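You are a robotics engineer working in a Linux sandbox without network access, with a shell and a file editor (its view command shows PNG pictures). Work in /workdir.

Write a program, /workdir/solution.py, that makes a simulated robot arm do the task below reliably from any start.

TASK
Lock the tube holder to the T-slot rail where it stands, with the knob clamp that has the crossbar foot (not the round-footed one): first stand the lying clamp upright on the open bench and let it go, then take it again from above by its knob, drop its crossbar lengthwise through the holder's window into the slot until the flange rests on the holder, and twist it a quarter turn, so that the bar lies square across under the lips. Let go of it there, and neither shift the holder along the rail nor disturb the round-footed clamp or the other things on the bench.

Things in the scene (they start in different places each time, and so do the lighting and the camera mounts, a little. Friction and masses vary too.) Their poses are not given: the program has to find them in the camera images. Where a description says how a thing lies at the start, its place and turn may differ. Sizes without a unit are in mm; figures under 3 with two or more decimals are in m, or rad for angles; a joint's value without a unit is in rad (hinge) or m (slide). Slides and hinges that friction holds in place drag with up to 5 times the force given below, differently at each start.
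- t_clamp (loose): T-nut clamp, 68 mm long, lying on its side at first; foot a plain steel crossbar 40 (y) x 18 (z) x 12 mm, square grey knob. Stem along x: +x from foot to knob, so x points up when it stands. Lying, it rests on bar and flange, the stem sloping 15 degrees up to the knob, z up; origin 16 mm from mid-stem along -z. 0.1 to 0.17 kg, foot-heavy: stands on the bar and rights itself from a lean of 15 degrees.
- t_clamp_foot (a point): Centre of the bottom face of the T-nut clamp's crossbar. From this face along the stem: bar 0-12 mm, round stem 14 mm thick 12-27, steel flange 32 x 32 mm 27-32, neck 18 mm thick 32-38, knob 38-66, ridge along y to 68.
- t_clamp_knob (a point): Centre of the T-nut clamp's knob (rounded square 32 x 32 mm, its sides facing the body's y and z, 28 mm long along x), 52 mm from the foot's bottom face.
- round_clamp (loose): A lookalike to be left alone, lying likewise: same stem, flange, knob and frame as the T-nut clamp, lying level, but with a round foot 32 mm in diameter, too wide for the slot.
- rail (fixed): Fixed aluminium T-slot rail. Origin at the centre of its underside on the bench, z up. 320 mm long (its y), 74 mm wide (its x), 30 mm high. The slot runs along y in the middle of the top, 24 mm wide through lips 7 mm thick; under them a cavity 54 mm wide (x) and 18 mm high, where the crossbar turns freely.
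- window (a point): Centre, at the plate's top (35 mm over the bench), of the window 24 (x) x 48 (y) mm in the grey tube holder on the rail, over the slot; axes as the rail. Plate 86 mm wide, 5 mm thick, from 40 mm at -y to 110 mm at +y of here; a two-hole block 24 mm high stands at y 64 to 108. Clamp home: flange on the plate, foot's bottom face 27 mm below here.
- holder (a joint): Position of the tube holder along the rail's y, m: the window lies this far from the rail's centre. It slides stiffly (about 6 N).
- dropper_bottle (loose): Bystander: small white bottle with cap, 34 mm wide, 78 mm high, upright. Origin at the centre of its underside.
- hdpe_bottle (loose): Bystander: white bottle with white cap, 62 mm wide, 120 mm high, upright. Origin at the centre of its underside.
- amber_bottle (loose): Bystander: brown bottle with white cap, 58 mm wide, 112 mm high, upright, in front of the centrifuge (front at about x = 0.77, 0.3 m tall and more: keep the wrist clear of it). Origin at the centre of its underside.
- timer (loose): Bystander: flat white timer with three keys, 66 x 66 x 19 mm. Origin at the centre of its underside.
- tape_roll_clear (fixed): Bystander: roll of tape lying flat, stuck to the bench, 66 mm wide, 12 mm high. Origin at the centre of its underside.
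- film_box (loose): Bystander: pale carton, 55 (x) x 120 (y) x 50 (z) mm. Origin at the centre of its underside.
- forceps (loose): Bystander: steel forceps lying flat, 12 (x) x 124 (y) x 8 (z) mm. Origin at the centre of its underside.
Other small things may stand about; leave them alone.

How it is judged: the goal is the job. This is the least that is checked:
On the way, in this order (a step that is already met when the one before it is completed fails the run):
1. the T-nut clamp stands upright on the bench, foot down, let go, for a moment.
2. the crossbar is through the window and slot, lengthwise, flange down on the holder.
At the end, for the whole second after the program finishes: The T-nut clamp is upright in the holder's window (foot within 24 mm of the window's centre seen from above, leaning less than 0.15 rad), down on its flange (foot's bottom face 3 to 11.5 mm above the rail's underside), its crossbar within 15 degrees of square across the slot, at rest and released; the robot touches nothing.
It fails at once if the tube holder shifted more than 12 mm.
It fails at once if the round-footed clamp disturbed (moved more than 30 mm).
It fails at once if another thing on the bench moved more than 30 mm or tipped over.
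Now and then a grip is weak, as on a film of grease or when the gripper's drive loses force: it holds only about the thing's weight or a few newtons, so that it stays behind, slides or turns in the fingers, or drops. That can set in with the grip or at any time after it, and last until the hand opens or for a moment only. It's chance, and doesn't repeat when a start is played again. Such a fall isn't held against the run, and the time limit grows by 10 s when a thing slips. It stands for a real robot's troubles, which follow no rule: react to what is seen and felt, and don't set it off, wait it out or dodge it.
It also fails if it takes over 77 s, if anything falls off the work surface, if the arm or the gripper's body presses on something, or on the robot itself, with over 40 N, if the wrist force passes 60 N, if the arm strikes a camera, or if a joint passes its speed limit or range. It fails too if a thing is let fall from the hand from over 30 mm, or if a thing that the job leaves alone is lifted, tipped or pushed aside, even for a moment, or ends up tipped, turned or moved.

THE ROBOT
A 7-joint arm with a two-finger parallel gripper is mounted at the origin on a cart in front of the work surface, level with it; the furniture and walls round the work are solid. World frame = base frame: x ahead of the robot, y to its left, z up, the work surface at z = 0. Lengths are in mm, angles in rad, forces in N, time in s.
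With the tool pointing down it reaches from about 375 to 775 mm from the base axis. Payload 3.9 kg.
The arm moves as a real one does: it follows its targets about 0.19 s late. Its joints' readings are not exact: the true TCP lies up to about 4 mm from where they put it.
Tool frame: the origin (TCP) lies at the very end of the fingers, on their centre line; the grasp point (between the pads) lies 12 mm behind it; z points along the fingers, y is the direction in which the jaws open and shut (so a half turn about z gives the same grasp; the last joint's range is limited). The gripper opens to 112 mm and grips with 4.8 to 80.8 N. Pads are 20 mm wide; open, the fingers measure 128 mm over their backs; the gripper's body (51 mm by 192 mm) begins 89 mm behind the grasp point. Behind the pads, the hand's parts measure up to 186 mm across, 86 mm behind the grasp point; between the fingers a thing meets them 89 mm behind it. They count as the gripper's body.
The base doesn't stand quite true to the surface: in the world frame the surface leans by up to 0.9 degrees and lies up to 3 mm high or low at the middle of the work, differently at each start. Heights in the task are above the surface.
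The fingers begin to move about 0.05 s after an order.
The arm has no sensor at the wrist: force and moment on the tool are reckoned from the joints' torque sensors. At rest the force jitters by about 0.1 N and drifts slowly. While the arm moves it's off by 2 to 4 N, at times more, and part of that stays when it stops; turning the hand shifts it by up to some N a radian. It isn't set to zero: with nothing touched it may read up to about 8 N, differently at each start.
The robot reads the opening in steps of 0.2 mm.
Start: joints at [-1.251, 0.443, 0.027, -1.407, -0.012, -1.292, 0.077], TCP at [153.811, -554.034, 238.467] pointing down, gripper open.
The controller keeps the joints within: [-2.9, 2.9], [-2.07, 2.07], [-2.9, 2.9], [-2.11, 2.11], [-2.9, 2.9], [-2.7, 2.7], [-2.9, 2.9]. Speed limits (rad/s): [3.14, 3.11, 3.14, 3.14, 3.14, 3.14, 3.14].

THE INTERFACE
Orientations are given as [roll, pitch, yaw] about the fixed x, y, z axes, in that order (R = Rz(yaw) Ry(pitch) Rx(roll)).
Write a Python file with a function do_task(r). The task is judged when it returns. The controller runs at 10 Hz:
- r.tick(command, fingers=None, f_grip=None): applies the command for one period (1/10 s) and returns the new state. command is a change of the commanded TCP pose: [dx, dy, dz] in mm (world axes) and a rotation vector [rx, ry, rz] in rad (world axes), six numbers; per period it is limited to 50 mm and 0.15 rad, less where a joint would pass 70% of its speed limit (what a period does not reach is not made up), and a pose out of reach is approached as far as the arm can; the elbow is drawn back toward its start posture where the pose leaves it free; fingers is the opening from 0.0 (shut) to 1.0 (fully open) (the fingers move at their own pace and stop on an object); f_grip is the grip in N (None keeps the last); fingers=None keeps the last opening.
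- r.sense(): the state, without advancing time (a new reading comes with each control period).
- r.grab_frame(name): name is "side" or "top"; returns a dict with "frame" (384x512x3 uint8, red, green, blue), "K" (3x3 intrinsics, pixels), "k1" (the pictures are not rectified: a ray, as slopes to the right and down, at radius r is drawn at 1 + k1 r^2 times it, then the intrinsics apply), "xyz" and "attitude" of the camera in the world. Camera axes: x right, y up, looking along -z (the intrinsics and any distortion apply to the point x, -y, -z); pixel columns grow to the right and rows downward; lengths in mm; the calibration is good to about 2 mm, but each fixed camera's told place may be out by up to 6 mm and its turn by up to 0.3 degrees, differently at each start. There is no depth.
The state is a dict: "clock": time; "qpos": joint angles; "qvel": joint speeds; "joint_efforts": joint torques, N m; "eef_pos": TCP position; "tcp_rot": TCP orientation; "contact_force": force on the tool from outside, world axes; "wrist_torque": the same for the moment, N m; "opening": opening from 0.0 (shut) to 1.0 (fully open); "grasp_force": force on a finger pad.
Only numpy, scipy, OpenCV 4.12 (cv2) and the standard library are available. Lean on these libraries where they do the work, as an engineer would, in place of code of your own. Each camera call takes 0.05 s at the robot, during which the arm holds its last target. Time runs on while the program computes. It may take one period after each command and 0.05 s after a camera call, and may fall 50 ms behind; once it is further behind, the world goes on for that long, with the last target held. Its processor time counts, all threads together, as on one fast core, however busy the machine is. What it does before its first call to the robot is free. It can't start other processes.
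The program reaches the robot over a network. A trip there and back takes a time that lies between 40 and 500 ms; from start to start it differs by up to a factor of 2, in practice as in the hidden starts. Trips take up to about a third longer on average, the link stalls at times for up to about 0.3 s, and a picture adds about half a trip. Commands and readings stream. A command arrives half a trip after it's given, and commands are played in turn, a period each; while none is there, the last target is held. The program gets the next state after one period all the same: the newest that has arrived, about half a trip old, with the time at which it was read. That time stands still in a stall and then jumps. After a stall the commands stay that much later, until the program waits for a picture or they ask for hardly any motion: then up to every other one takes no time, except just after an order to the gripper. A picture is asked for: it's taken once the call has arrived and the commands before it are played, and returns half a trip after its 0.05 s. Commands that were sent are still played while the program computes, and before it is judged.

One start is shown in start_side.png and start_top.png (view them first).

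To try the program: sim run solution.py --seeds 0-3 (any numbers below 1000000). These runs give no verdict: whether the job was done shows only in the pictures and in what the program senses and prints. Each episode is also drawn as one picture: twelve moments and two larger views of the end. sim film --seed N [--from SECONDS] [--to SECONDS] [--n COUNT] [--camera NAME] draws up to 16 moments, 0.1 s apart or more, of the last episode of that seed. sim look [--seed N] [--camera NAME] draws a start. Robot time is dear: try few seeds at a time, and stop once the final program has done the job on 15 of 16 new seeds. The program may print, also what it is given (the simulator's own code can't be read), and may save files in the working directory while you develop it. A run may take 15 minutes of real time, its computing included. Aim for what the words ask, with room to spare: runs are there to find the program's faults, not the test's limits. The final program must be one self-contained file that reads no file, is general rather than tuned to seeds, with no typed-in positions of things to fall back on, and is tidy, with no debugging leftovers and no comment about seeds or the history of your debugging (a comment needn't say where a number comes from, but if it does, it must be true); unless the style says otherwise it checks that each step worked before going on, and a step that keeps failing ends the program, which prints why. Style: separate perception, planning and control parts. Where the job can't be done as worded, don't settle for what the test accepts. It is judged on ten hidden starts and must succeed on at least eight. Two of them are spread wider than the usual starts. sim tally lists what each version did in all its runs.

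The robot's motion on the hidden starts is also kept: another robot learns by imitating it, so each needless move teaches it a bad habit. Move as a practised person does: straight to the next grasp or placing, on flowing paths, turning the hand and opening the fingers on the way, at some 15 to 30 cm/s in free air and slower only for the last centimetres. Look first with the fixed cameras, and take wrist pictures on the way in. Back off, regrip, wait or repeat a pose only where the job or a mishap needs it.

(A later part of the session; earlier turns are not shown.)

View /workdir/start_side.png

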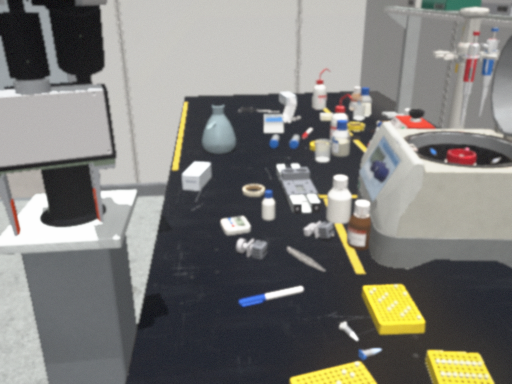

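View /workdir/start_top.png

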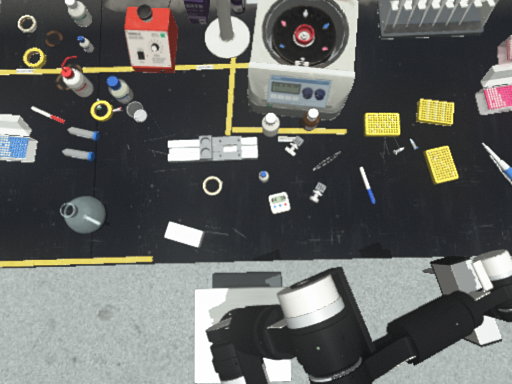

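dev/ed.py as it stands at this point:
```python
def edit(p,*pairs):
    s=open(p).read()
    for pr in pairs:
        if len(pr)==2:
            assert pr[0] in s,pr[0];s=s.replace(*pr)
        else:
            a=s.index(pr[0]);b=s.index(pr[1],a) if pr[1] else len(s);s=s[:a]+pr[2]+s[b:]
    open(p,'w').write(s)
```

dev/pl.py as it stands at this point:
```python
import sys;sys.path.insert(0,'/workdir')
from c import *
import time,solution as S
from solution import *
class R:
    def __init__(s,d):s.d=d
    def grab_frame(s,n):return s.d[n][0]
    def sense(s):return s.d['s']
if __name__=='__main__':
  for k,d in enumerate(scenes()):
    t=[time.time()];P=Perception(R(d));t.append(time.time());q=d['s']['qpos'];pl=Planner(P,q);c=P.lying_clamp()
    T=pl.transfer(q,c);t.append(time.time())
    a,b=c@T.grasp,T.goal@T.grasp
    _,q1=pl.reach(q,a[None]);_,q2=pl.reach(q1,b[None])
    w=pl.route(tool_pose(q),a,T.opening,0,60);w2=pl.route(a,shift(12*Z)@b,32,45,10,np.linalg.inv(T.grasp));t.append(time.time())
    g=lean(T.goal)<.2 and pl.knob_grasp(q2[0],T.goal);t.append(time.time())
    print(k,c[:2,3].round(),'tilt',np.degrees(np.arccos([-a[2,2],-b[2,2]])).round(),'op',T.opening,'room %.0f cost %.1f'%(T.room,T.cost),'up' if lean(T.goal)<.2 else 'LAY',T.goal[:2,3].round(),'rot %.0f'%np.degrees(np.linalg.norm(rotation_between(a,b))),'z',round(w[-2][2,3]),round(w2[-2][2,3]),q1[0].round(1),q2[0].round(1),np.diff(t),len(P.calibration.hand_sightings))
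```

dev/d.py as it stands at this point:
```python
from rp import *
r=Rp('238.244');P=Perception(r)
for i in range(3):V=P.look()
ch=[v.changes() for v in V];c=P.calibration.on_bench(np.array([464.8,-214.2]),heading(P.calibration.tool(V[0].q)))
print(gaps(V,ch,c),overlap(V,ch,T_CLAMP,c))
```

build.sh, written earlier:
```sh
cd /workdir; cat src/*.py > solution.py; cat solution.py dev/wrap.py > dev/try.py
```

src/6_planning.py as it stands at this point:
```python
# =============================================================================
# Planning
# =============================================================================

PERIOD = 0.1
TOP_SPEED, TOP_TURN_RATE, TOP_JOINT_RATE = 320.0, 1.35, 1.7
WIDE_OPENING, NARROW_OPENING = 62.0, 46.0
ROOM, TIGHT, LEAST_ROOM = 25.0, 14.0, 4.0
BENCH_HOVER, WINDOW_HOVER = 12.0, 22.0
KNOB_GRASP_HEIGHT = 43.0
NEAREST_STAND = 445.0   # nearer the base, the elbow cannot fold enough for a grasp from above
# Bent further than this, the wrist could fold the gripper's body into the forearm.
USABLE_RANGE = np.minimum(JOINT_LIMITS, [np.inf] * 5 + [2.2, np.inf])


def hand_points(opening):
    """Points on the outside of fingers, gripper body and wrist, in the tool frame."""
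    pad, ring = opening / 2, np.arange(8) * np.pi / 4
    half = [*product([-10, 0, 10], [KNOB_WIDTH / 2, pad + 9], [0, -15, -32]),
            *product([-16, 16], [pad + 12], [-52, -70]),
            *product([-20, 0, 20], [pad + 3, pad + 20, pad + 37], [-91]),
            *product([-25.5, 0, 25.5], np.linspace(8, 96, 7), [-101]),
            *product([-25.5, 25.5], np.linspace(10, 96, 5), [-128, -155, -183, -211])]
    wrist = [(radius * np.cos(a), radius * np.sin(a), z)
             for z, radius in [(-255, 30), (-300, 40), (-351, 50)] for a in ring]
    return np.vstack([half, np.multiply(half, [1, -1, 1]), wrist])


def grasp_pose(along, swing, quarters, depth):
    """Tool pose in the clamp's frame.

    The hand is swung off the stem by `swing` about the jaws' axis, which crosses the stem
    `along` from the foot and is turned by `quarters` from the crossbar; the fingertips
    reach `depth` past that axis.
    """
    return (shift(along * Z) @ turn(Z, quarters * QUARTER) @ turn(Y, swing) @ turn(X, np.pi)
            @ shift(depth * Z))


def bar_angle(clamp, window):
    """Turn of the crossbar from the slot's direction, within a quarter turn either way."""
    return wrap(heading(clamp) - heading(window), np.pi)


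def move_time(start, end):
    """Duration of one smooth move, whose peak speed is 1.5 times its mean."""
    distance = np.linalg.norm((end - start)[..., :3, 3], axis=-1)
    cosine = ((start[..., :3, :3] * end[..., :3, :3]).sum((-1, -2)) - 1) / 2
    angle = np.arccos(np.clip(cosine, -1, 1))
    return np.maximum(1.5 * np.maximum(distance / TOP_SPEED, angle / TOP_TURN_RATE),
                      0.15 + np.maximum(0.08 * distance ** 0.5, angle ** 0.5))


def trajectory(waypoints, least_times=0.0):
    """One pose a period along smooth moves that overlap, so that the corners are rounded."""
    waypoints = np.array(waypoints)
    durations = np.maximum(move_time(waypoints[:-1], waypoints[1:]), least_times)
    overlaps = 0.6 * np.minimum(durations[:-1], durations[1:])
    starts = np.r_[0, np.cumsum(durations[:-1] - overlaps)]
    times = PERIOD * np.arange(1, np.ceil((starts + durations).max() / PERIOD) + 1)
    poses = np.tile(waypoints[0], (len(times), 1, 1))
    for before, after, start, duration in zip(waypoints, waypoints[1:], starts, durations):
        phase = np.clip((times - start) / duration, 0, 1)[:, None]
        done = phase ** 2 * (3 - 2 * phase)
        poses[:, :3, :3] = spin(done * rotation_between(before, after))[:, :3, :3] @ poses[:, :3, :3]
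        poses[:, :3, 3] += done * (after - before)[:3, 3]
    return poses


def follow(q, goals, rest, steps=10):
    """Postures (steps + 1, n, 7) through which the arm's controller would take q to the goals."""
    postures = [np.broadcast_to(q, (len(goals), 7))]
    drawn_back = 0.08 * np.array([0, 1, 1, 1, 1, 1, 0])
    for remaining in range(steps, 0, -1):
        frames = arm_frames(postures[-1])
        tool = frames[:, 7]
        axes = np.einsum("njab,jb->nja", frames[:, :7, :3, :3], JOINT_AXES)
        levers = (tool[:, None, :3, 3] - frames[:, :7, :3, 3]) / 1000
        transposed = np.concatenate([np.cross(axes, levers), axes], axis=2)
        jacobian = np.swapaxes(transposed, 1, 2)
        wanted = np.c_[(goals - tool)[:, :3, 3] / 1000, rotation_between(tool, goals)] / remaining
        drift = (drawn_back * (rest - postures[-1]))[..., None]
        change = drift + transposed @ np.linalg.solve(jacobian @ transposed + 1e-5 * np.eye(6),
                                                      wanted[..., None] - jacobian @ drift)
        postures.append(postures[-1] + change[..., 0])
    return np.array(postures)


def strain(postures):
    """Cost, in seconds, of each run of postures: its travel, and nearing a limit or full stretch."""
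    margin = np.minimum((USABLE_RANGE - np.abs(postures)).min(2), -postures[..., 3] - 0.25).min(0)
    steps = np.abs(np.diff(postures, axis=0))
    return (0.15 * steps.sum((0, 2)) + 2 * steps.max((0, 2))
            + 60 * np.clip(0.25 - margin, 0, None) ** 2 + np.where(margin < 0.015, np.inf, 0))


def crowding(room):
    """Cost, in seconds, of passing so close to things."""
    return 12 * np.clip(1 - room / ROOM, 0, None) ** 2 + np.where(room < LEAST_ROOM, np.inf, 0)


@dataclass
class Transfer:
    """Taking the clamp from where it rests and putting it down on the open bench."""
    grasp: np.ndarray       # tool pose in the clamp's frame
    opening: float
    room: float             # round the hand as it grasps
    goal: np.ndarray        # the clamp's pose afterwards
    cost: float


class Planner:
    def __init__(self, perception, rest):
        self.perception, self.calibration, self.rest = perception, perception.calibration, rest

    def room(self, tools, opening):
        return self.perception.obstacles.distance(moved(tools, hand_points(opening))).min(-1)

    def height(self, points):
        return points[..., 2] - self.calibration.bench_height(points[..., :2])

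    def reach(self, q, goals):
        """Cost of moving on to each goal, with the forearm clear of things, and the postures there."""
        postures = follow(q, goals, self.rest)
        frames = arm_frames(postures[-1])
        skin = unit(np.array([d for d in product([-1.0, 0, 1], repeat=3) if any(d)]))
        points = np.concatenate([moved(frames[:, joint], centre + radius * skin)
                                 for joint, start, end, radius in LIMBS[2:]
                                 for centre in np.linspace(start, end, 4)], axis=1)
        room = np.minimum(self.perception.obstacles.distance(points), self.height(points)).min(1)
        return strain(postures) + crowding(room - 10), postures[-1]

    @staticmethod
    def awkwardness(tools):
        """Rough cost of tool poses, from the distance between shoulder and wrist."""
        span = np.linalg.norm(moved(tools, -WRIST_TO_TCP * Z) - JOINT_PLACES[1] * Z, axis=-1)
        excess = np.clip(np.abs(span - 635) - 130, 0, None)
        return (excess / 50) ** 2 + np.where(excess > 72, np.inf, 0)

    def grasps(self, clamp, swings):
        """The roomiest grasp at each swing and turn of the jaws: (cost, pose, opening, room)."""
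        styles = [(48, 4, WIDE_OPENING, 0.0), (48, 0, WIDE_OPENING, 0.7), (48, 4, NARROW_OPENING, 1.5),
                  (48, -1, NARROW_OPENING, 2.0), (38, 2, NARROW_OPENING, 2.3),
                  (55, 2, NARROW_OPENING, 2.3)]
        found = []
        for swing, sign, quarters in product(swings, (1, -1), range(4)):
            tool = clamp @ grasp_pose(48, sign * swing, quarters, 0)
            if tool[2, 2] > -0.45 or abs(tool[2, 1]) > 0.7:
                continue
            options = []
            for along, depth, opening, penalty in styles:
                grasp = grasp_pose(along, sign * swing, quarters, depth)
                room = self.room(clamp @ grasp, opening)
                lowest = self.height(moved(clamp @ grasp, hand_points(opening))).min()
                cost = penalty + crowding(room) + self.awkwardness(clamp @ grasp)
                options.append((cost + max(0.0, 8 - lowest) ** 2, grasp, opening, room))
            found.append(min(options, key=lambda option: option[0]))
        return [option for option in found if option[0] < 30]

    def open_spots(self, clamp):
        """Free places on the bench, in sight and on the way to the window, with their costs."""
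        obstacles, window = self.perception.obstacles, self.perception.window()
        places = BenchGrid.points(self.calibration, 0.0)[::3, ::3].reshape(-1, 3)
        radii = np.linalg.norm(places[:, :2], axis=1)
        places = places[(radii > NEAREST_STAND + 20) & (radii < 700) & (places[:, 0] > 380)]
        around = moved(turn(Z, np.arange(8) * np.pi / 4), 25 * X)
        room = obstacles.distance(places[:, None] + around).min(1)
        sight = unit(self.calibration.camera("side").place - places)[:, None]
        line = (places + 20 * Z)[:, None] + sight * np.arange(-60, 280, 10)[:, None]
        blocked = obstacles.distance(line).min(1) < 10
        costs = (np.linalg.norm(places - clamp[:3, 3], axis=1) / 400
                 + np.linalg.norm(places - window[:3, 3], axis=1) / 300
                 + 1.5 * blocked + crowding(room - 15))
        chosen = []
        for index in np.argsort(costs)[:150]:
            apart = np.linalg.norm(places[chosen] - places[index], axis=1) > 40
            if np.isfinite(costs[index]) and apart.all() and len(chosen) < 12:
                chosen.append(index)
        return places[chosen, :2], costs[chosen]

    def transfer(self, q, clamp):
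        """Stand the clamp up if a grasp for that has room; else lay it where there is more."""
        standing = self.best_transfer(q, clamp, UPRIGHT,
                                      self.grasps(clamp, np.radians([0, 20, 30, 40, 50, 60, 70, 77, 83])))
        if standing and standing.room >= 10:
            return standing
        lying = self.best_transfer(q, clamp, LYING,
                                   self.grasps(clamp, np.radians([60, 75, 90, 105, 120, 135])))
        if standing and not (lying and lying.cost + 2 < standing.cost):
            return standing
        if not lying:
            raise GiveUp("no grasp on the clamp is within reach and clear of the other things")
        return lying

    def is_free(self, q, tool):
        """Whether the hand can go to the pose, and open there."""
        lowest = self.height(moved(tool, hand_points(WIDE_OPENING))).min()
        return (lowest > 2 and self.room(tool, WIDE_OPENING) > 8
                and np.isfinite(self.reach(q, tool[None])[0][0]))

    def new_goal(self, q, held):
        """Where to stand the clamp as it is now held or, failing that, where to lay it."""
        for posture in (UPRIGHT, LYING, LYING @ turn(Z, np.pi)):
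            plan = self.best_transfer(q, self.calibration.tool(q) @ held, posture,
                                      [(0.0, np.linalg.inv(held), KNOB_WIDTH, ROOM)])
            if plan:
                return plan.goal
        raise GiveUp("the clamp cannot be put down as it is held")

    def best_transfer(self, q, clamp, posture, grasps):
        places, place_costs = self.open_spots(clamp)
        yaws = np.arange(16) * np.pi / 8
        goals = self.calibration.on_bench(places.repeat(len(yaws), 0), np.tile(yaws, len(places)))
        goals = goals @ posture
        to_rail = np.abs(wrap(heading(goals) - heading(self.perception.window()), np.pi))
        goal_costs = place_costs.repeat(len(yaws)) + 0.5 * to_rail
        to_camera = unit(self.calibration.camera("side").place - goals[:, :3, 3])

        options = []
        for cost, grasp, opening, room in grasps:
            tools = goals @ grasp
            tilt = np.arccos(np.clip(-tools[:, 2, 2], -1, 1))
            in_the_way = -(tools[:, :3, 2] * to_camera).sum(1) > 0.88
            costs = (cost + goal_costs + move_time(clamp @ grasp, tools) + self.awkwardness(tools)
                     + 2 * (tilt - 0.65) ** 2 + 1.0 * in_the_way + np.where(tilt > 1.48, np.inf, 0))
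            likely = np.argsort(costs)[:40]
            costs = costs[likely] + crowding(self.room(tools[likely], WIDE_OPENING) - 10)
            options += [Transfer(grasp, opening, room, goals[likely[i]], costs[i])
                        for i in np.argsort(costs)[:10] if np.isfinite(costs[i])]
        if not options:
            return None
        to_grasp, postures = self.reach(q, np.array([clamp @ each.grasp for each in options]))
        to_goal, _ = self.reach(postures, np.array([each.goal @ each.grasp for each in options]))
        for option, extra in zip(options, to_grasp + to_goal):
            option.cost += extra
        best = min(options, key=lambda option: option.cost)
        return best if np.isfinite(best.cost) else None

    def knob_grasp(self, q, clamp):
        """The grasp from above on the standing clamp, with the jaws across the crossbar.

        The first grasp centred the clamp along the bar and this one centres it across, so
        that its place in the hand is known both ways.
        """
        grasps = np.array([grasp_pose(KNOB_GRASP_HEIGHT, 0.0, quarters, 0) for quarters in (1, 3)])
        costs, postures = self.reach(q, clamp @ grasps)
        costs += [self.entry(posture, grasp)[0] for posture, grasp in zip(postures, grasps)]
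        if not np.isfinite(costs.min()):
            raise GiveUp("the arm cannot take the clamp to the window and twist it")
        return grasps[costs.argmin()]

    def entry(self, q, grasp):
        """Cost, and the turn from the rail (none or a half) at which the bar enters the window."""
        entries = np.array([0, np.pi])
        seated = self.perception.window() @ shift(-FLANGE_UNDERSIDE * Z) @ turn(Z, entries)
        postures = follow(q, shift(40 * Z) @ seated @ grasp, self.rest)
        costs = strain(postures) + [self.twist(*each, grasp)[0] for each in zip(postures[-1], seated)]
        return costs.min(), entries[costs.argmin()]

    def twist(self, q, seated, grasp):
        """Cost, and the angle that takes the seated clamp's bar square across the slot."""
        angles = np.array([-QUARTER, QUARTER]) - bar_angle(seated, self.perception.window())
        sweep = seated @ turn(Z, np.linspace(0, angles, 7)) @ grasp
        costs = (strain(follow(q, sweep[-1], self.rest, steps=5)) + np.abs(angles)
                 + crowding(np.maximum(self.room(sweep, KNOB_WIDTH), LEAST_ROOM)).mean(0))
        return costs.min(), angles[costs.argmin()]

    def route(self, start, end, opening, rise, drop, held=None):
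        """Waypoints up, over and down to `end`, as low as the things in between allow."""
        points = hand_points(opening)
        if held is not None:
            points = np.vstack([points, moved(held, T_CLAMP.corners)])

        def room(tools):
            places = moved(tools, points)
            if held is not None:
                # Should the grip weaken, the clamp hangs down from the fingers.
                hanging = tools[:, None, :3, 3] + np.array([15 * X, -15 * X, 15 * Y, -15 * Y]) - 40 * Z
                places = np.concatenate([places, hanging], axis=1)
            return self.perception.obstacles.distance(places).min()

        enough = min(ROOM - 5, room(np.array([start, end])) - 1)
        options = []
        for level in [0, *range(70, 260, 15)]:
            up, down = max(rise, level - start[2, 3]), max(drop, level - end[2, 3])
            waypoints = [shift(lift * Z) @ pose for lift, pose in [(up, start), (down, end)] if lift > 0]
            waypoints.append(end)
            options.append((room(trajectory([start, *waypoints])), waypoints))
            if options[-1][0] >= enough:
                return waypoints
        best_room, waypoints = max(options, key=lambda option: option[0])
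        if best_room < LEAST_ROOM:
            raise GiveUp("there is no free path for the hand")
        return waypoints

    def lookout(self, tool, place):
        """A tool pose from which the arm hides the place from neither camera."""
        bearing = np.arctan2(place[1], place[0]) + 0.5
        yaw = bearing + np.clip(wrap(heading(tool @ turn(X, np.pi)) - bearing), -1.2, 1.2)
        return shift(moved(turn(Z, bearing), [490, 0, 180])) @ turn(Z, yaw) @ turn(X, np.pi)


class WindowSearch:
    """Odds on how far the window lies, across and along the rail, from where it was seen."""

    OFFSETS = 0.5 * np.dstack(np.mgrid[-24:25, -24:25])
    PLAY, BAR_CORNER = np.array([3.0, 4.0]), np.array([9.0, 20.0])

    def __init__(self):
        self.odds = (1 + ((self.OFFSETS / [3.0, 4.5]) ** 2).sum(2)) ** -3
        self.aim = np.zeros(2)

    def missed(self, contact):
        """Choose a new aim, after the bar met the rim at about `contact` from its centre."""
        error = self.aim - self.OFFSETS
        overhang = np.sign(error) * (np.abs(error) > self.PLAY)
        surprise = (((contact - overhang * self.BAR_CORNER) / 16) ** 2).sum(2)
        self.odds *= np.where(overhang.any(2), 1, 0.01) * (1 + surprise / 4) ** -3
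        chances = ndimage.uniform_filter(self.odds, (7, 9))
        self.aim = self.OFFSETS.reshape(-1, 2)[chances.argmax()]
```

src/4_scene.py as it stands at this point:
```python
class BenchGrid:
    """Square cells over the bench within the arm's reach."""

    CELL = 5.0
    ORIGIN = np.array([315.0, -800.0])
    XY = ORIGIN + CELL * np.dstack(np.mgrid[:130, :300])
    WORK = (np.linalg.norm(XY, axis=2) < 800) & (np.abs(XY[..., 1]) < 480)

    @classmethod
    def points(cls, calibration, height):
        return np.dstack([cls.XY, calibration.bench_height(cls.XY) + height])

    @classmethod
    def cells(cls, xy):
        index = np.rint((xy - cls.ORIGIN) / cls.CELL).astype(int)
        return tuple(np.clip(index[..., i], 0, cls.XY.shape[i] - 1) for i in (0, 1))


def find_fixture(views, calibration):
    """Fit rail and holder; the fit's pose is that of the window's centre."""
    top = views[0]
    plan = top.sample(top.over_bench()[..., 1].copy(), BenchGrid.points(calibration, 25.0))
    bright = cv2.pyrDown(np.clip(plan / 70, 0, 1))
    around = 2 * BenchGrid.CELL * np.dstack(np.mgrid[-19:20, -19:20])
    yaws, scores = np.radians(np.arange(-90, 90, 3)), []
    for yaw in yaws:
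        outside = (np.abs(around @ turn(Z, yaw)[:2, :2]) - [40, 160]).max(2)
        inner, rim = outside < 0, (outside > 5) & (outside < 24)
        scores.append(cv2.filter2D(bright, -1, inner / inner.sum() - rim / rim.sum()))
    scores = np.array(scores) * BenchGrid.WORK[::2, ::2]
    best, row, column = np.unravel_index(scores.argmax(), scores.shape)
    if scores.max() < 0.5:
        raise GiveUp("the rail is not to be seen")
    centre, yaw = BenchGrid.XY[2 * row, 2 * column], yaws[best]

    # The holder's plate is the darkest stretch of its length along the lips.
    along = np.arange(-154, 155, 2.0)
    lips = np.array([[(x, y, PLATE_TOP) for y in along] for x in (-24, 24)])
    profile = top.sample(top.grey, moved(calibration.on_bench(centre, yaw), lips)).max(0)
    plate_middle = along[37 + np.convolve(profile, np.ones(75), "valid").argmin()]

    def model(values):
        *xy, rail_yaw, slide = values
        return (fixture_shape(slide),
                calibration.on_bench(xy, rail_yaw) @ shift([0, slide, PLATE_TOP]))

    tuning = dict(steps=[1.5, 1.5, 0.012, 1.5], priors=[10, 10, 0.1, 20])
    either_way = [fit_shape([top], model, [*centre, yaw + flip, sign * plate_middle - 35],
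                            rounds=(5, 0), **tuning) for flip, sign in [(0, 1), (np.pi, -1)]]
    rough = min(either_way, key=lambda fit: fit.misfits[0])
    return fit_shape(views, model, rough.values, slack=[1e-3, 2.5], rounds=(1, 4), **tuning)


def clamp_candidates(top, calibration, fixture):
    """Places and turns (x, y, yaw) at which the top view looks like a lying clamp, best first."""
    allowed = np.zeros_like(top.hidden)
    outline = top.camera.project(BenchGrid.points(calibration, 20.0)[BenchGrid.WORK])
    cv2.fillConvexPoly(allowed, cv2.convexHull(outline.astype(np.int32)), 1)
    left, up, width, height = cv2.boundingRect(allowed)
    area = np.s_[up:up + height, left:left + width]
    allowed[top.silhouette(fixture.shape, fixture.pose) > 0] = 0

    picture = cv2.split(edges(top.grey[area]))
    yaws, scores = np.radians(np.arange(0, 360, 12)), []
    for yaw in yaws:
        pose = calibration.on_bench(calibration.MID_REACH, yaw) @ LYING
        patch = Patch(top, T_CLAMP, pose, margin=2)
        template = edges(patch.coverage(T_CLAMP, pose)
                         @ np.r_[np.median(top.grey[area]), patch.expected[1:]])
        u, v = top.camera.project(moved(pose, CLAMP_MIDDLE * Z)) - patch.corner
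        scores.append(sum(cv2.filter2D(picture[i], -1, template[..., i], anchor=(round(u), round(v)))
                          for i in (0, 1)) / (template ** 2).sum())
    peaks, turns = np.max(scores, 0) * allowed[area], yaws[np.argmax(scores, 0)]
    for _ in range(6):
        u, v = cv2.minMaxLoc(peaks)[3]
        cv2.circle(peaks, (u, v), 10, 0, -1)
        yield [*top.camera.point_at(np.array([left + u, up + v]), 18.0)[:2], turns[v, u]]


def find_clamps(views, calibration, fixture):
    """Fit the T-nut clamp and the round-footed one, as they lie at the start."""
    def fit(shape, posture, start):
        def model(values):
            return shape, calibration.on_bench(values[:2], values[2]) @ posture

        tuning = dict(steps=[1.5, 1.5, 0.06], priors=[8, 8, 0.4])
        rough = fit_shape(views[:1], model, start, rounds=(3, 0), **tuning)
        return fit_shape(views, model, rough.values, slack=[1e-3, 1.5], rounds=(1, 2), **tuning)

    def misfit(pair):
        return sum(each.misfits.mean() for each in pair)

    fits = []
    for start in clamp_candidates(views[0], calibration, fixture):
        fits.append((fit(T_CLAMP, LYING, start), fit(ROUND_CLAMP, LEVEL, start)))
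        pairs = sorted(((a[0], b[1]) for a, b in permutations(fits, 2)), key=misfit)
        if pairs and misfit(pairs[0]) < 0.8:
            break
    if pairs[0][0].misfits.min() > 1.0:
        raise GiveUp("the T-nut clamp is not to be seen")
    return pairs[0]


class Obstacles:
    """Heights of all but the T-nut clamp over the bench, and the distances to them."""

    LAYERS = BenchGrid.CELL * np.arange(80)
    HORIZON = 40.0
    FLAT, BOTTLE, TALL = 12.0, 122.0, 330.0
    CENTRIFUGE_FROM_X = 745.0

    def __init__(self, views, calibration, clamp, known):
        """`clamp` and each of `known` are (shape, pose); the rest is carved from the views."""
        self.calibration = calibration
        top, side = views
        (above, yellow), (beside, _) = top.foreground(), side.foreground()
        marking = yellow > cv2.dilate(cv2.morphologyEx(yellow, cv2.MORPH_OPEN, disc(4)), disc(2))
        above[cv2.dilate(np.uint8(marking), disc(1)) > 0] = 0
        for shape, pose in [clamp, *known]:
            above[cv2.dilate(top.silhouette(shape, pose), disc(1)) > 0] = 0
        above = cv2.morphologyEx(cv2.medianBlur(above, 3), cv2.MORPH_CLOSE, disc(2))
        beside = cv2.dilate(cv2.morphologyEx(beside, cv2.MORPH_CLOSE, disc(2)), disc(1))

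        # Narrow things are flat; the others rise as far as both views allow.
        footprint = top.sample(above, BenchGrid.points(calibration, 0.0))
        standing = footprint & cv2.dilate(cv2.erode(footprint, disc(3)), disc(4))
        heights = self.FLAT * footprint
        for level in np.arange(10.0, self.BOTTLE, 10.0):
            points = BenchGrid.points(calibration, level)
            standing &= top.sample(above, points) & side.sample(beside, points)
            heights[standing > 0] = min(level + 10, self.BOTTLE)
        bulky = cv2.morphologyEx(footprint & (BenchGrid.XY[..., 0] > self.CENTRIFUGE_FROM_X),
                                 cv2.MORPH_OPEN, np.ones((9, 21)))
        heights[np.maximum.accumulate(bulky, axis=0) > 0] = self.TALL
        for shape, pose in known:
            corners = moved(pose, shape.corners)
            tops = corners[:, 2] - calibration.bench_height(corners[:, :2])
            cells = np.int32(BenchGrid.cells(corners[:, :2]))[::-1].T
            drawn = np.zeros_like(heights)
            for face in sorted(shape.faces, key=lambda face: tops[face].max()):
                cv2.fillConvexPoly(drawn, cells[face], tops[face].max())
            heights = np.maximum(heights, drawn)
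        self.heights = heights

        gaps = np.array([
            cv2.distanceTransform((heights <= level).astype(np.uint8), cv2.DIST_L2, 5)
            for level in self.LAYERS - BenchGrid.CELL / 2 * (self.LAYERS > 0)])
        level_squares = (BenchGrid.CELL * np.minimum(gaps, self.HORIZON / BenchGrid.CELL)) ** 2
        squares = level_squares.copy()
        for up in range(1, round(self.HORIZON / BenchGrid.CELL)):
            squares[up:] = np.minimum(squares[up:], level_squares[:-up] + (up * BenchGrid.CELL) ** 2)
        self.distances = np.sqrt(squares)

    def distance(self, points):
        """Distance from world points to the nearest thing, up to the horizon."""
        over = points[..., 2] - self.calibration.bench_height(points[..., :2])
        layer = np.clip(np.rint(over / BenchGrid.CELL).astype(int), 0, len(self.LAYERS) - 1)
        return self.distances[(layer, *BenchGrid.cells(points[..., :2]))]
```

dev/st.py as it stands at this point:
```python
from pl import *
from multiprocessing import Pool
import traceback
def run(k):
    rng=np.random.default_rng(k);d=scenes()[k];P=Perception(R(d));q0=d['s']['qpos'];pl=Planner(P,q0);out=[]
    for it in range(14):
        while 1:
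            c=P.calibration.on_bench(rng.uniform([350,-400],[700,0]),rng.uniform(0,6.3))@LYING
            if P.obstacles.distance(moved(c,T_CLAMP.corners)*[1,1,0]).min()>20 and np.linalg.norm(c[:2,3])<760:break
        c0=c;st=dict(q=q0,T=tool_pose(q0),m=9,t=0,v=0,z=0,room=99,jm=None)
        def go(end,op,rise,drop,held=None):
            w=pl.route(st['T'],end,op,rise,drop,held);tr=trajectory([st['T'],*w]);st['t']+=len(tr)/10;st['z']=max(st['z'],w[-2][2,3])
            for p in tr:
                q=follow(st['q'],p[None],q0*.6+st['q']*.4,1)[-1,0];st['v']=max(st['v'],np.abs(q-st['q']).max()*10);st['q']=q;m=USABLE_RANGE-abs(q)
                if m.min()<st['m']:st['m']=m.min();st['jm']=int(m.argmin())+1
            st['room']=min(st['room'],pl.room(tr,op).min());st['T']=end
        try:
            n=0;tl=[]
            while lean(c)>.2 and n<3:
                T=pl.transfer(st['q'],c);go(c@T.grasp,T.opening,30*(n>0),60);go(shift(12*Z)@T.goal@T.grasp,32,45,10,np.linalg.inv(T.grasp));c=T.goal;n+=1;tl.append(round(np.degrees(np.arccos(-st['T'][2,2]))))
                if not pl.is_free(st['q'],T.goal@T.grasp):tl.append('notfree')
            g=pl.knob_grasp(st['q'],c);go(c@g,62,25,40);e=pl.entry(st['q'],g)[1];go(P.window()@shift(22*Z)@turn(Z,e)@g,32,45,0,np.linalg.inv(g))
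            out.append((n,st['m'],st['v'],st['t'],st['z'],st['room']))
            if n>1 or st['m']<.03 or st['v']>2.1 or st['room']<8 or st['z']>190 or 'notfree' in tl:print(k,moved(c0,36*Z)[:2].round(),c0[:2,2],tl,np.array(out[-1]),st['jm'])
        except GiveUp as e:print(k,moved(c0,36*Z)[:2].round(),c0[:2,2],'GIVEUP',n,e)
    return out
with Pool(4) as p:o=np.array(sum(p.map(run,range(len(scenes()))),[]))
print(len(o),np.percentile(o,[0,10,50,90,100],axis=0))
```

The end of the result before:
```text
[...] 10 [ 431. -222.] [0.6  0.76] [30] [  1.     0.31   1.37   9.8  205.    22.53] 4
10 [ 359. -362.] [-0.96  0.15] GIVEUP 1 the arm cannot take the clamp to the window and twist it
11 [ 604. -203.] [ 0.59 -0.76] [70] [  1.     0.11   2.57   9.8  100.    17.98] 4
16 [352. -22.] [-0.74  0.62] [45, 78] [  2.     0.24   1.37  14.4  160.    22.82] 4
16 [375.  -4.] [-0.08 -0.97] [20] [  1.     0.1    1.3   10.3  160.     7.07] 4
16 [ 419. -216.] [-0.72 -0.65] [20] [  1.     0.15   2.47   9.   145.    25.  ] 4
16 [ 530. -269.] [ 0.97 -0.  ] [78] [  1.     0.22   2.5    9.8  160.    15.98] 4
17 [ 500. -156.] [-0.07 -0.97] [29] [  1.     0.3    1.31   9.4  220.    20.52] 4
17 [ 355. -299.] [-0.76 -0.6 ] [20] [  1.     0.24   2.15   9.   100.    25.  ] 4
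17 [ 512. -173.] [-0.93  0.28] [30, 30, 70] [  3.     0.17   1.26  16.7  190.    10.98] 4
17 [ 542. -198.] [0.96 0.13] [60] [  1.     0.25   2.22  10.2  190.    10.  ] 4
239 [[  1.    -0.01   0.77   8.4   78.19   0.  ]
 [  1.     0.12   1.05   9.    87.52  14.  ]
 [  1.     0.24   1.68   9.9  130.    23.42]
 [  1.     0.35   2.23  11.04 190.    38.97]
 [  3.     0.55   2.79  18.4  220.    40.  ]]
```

```bash
cd /workdir; python3 - <<'E'
import sys;sys.path.insert(0,'dev')
from ed import edit
edit('src/6_planning.py',
("        points = hand_points(opening)\n        if held","    def lookout",'''        def rooms(tools):
            """Room round the hand and round its load, which hangs down should the grip weaken."""
            if held is None:
                return self.room(tools, opening)[None]
            hanging = tools[:, None, :3, 3] + np.array([15 * X, -15 * X, 15 * Y, -15 * Y]) - 40 * Z
            load = np.concatenate([moved(tools @ held, T_CLAMP.corners), hanging], axis=1)
            return np.array([self.room(tools, opening), self.perception.obstacles.distance(load).min(1)])

        ends = np.array([start, end])
        room_at_ends, options = rooms(ends), []
        for level in [0, *range(70, 260, 15)]:
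            up, down = max(rise, level - start[2, 3]), max(drop, level - end[2, 3])
            waypoints = [shift(lift * Z) @ pose for lift, pose in [(up, start), (down, end)] if lift > 0]
            path = trajectory([start, *waypoints, end])
            # Only close to its ends may the path be as cramped as they are.
            from_ends = np.linalg.norm(path[:, None, :2, 3] - ends[:, :2, 3], axis=2)
            wanted = np.minimum((room_at_ends[:, None] - 3 + 0.3 * from_ends).min(2), ROOM - 5)
            room = rooms(path)
            shortfall = max((wanted - room).max(), 0)
            if room[0].min() >= min(LEAST_ROOM, room_at_ends[0, 0]):
                options.append((shortfall + level / 50, [*waypoints, end]))
                if not shortfall:
                    break
        if not options:
            raise GiveUp("there is no free path for the hand")
        return min(options, key=lambda option: option[0])[1]

'''),
("        to_rail = np.abs","        to_camera =",'''        if posture is UPRIGHT:
            following = goals @ KNOB_GRASPS[0]
            next_costs = 0.5 * np.abs(bar_angle(goals, self.perception.window()))
        else:
            following = goals @ np.linalg.inv(posture) @ LYING @ grasp_pose(48, -0.7, 0, 4)
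            next_costs = self.awkwardness(following)
        goal_costs = (place_costs.repeat(len(yaws)) + next_costs
                      + crowding(self.room(following, WIDE_OPENING)))
'''),
("        to_goal, _ = self.reach","        for option, extra",'''        to_goal, postures = self.reach(postures, np.array([each.goal @ each.grasp for each in options]))
        if posture is UPRIGHT:
            stood = np.array([each.goal for each in options])
            to_goal += np.min([self.reach(postures, stood @ grasp)[0] for grasp in KNOB_GRASPS], axis=0)
'''),
("def bar_angle",'''# From above, with the jaws across the crossbar. The first grasp centres the clamp along the
# bar and this one across it, so that its place in the hand is known both ways.
KNOB_GRASPS = np.array([grasp_pose(43, 0.0, quarters, 0) for quarters in (1, 3)])


def bar_angle'''),
("KNOB_GRASP_HEIGHT = 43.0\n",""),
('        """The grasp from above on the standing',"    def entry",'''        """The grasp on the standing clamp that leaves the wrist free to insert and twist it."""
        costs, postures = self.reach(q, clamp @ KNOB_GRASPS)
        costs += [self.entry(posture, grasp)[0] for posture, grasp in zip(postures, KNOB_GRASPS)]
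        if not np.isfinite(costs.min()):
            raise GiveUp("the arm cannot take the clamp to the window and twist it")
        return KNOB_GRASPS[costs.argmin()]

'''))
edit('src/4_scene.py',
("        bulky = cv2",'''        for outline in cv2.findContours(footprint, cv2.RETR_EXTERNAL, cv2.CHAIN_APPROX_SIMPLE)[0]:
            inside = cv2.fillPoly(np.zeros_like(footprint), [outline], 1) > 0
            heights[inside] = np.minimum(heights[inside], self.height_limit(outline))
        bulky = cv2'''),
("    def distance",'''    def height_limit(self, outline):
        """The timer and the carton are known by their outlines, and are lower than they carve."""
        width, length = np.sort(cv2.minAreaRect(outline)[1]) * BenchGrid.CELL
        filled = cv2.contourArea(outline) * BenchGrid.CELL ** 2 / (width * length + 1)
        if DEBUG and 45<width<100 and length<160: print('OUT %.0f %.0f %.2f'%(width,length,filled),(BenchGrid.ORIGIN+5*outline[:,0].mean(0)[::-1]).round())
        if 60 < width and length < 82 and filled > 0.8:
            return 22.0
        if 50 < width < 75 and 115 < length < 145 and filled > 0.86:
            return 53.0
        return self.BOTTLE

    def distance'''))
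E
sh dev/build.sh; export OPENBLAS_NUM_THREADS=1; cat > dev/d.py <<'E'
from pl import *
S.DEBUG=1
for d in scenes():Perception(R(d))
E
python3 dev/d.py | sort -k3 -n | paste - - -; sed -i '/if DEBUG/d' src/4_scene.py; sh dev/build.sh; sed -i "s/ or st\['v'\]>2.1//; s/st\['z'\]>190/st['z']>205/" dev/st.py; python3 dev/st.py
```

```text
OUT 70 70 0.80 [510. -32.]	OUT 70 70 0.81 [435. -88.]	OUT 70 70 0.81 [468. -94.]
OUT 70 70 0.82 [419. 128.]	OUT 70 70 0.82 [534.  79.]	OUT 70 70 0.83 [475.  98.]
OUT 70 70 0.83 [532.  12.]	OUT 70 70 0.97 [ 376. -125.]	OUT 71 71 0.18 [517.   8.]
OUT 71 71 0.79 [422. -31.]	OUT 71 71 0.79 [450.  53.]	OUT 71 71 0.79 [497.   3.]
OUT 71 71 0.80 [411. 145.]	OUT 71 73 0.84 [372. -73.]	OUT 72 73 0.86 [379. -97.]
OUT 71 74 0.76 [517. 134.]	OUT 71 74 0.78 [440. -68.]	OUT 73 74 0.75 [437. 105.]
OUT 74 74 0.86 [ 398. -127.]	OUT 70 75 0.75 [506. -64.]	OUT 70 75 0.76 [481. -61.]
OUT 70 75 0.76 [526.  32.]	OUT 70 75 0.90 [ 356. -176.]	OUT 70 75 0.90 [ 406. -139.]
OUT 74 75 0.82 [411. -86.]	OUT 75 75 0.86 [ 374. -133.]	OUT 75 75 0.86 [ 430. -172.]
OUT 75 75 0.86 [362. -99.]	OUT 75 75 0.88 [ 390. -139.]	OUT 74 76 0.85 [ 416. -104.]
OUT 74 76 0.85 [ 416. -137.]	OUT 74 76 0.85 [ 528. -182.]	OUT 74 76 0.86 [ 377. -129.]
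OUT 74 76 0.87 [410. -94.]	OUT 75 76 0.83 [ 445. -152.]	OUT 76 76 0.84 [ 374. -121.]
OUT 67 89 0.73 [691. -93.]	OUT 65 90 0.75 [698. -88.]	OUT 70 90 0.74 [748.  33.]
OUT 65 95 0.73 [698. -36.]	OUT 65 95 0.75 [697. -82.]	OUT 84 105 0.61 [ 688. -152.]
OUT 65 130 0.95 [354. 126.]	OUT 65 130 0.95 [360.  94.]	OUT 66 132 0.91 [414. 139.]
OUT 99 133 0.91 [ 563. -724.]	OUT 68 134 0.85 [359. 116.]	OUT 69 134 0.88 [381. 166.]
OUT 55 135 0.90 [348. 139.]	OUT 95 135 0.70 [908. 614.]	OUT 95 135 0.71 [914. 612.]
OUT 95 135 0.93 [ 704. -536.]	OUT 95 135 0.93 [ 711. -507.]	OUT 95 135 0.93 [ 730. -528.]
OUT 95 135 0.94 [ 711. -516.]	OUT 95 135 0.94 [ 731. -544.]	OUT 95 135 0.95 [ 704. -524.]
OUT 95 135 0.95 [ 727. -538.]	OUT 95 135 0.95 [ 735. -506.]	OUT 100 136 0.90 [ 758. -725.]
OUT 67 136 0.90 [350. 162.]	OUT 67 136 0.90 [398. 102.]	OUT 68 136 0.86 [356. 114.]
OUT 68 136 0.87 [358. 170.]	OUT 68 136 0.87 [360. 171.]	OUT 98 136 0.89 [ 764. -724.]
OUT 99 136 0.89 [ 757. -727.]	OUT 67 137 0.86 [359. 158.]	OUT 67 137 0.90 [351. 167.]
OUT 96 137 0.91 [ 714. -516.]	OUT 97 138 0.91 [ 724. -509.]	OUT 99 138 0.89 [ 765. -722.]
OUT 71 139 0.84 [358. 176.]	OUT 99 139 0.90 [ 754. -716.]	OUT 90 140 0.70 [915. 612.]
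OUT 95 140 0.91 [ 724. -527.]	OUT 95 140 0.92 [ 722. -544.]	OUT 95 140 0.92 [ 724. -538.]
OUT 99 140 0.87 [ 757. -709.]	OUT 70 141 0.84 [416. 149.]	OUT 99 141 0.68 [903. 626.]
OUT 99 141 0.88 [ 755. -726.]	OUT 95 149 0.68 [905. 621.]	OUT 65 150 0.78 [352. 154.]
OUT 86 150 0.71 [914. 619.]	OUT 87 150 0.70 [911. 609.]	OUT 88 150 0.70 [904. 609.]
OUT 89 150 0.69 [900. 601.]	OUT 89 150 0.70 [903. 623.]	OUT 90 150 0.69 [902. 614.]
OUT 87 151 0.69 [902. 614.]	OUT 88 151 0.70 [907. 620.]	OUT 89 151 0.67 [906. 629.]
OUT 88 152 0.69 [909. 633.]	OUT 91 152 0.67 [910. 623.]	OUT 87 153 0.64 [910. 614.]
OUT 88 153 0.68 [911. 614.]		
7 [ 362. -194.] [-0.95  0.19] [29, 49] [  2.     0.25   1.56  13.3  175.    25.  ] 4
8 [368. -17.] [-0.17 -0.95] GIVEUP 0 no grasp on the clamp is within reach and clear of the other things
9 [606. -65.] [-0.37  0.89] [30, 40] [  2.     0.49   1.37  13.3  145.    14.  ] 4
9 [ 554. -176.] [-0.96 -0.11] [15, 30] [  2.     0.24   1.75  13.   145.    15.81] 4
9 [ 371. -274.] [0.23 0.94] [15, 30] [  2.     0.24   1.39  12.5  205.    21.  ] 4
9 [676. -46.] [-0.21  0.94] GIVEUP 0 no grasp on the clamp is within reach and clear of the other things
0 [420. -23.] [-0.64  0.72] [30, 40] [  2.     0.25   1.28  13.7  100.    22.36] 4
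0 [ 499. -152.] [ 0.97 -0.01] [15, 40] [  2.     0.14   1.44  13.1  235.    17.98] 4
0 [ 676. -354.] [-0.11 -0.96] GIVEUP 0 there is no free path for the hand
0 [675. -13.] [0.96 0.09] [30, 40] [  2.     0.17   1.31  13.6  130.    14.  ] 7
0 [652.  -8.] [ 0.94 -0.24] [14, 50] [  2.     0.2    1.42  13.3  115.    22.82] 4
1 [ 364. -189.] [-0.94  0.24] [30, 40] [  2.     0.28   1.8   12.8  100.    21.59] 4
1 [602. -66.] [-0.2   0.95] [15, 40] [  2.     0.2    1.31  13.4  100.     5.  ] 4
14 [ 664. -342.] [ 0.77 -0.59] [44, 50] [  2.     0.14   1.63  14.1  160.    20.  ] 7
2 [461. -31.] [-0.95  0.17] [30, 31] [ 2.    0.24  1.74 13.   89.37 30.86] 4
2 [485. -11.] [-0.81 -0.54] [44, 70] [  2.     0.26   1.4   13.9  130.    24.41] 4
3 [ 584. -238.] [-0.1   0.96] [45, 40] [ 2.    0.3   1.5  12.5  87.67 15.  ] 4
3 [ 618. -202.] [ 0.22 -0.94] [15, 30] [ 2.    0.28  1.57 12.6  87.78  5.  ] 4
12 [681. -31.] [ 0.72 -0.65] [15, 30] [  2.     0.23   1.46  14.9  205.    17.98] 7
12 [372. -25.] [-0.57 -0.79] [59, 40] [  2.     0.17   1.7   14.5  130.    10.  ] 4
12 [357. -22.] [0.64 0.73] [20] [  1.     0.17   1.24  10.1  130.     5.  ] 4
12 [379. -51.] [-0.31 -0.92] GIVEUP 0 no grasp on the clamp is within reach and clear of the other things
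12 [393. -31.] [-0.32 -0.92] GIVEUP 0 no grasp on the clamp is within reach and clear of the other things
12 [ 564. -209.] [-0.97  0.06] [14, 30] [  2.     0.27   1.82  13.8  190.     5.  ] 4
4 [365. -34.] [-0.94 -0.24] [45, 40] [  2.     0.22   1.75  14.3  175.     5.  ] 4
5 [ 632. -273.] [0.57 0.78] [29, 50] [  2.     0.21   1.73  12.8  100.    25.  ] 4
5 [ 594. -221.] [ 0.31 -0.92] [70] [ 1.   -0.01  2.13  9.6  89.22 20.62] 7
10 [ 677. -342.] [-0.01 -0.97] GIVEUP 0 no grasp on the clamp is within reach and clear of the other things
10 [ 359. -362.] [-0.96  0.15] [70] [  1.     0.03   1.48  10.8  160.    29.4 ] 7
16 [352. -22.] [-0.74  0.62] [45, 40] [  2.     0.28   1.69  13.8  130.    35.31] 4
17 [ 500. -156.] [-0.07 -0.97] [19] [  1.     0.36   1.15   9.4  235.    25.  ] 7
17 [ 512. -173.] [-0.93  0.28] [16, 39] [  2.    -0.     1.68  12.9  190.    15.  ] 7
246 [[  1.    -0.01   0.74   8.2   84.34   5.  ]
 [  1.     0.14   0.99   9.    87.55  15.  ]
 [  1.     0.24   1.56   9.9  122.5   25.  ]
 [  1.     0.34   2.26  11.3  190.    39.05]
 [  2.     0.55   3.4   14.9  235.    40.  ]]
```

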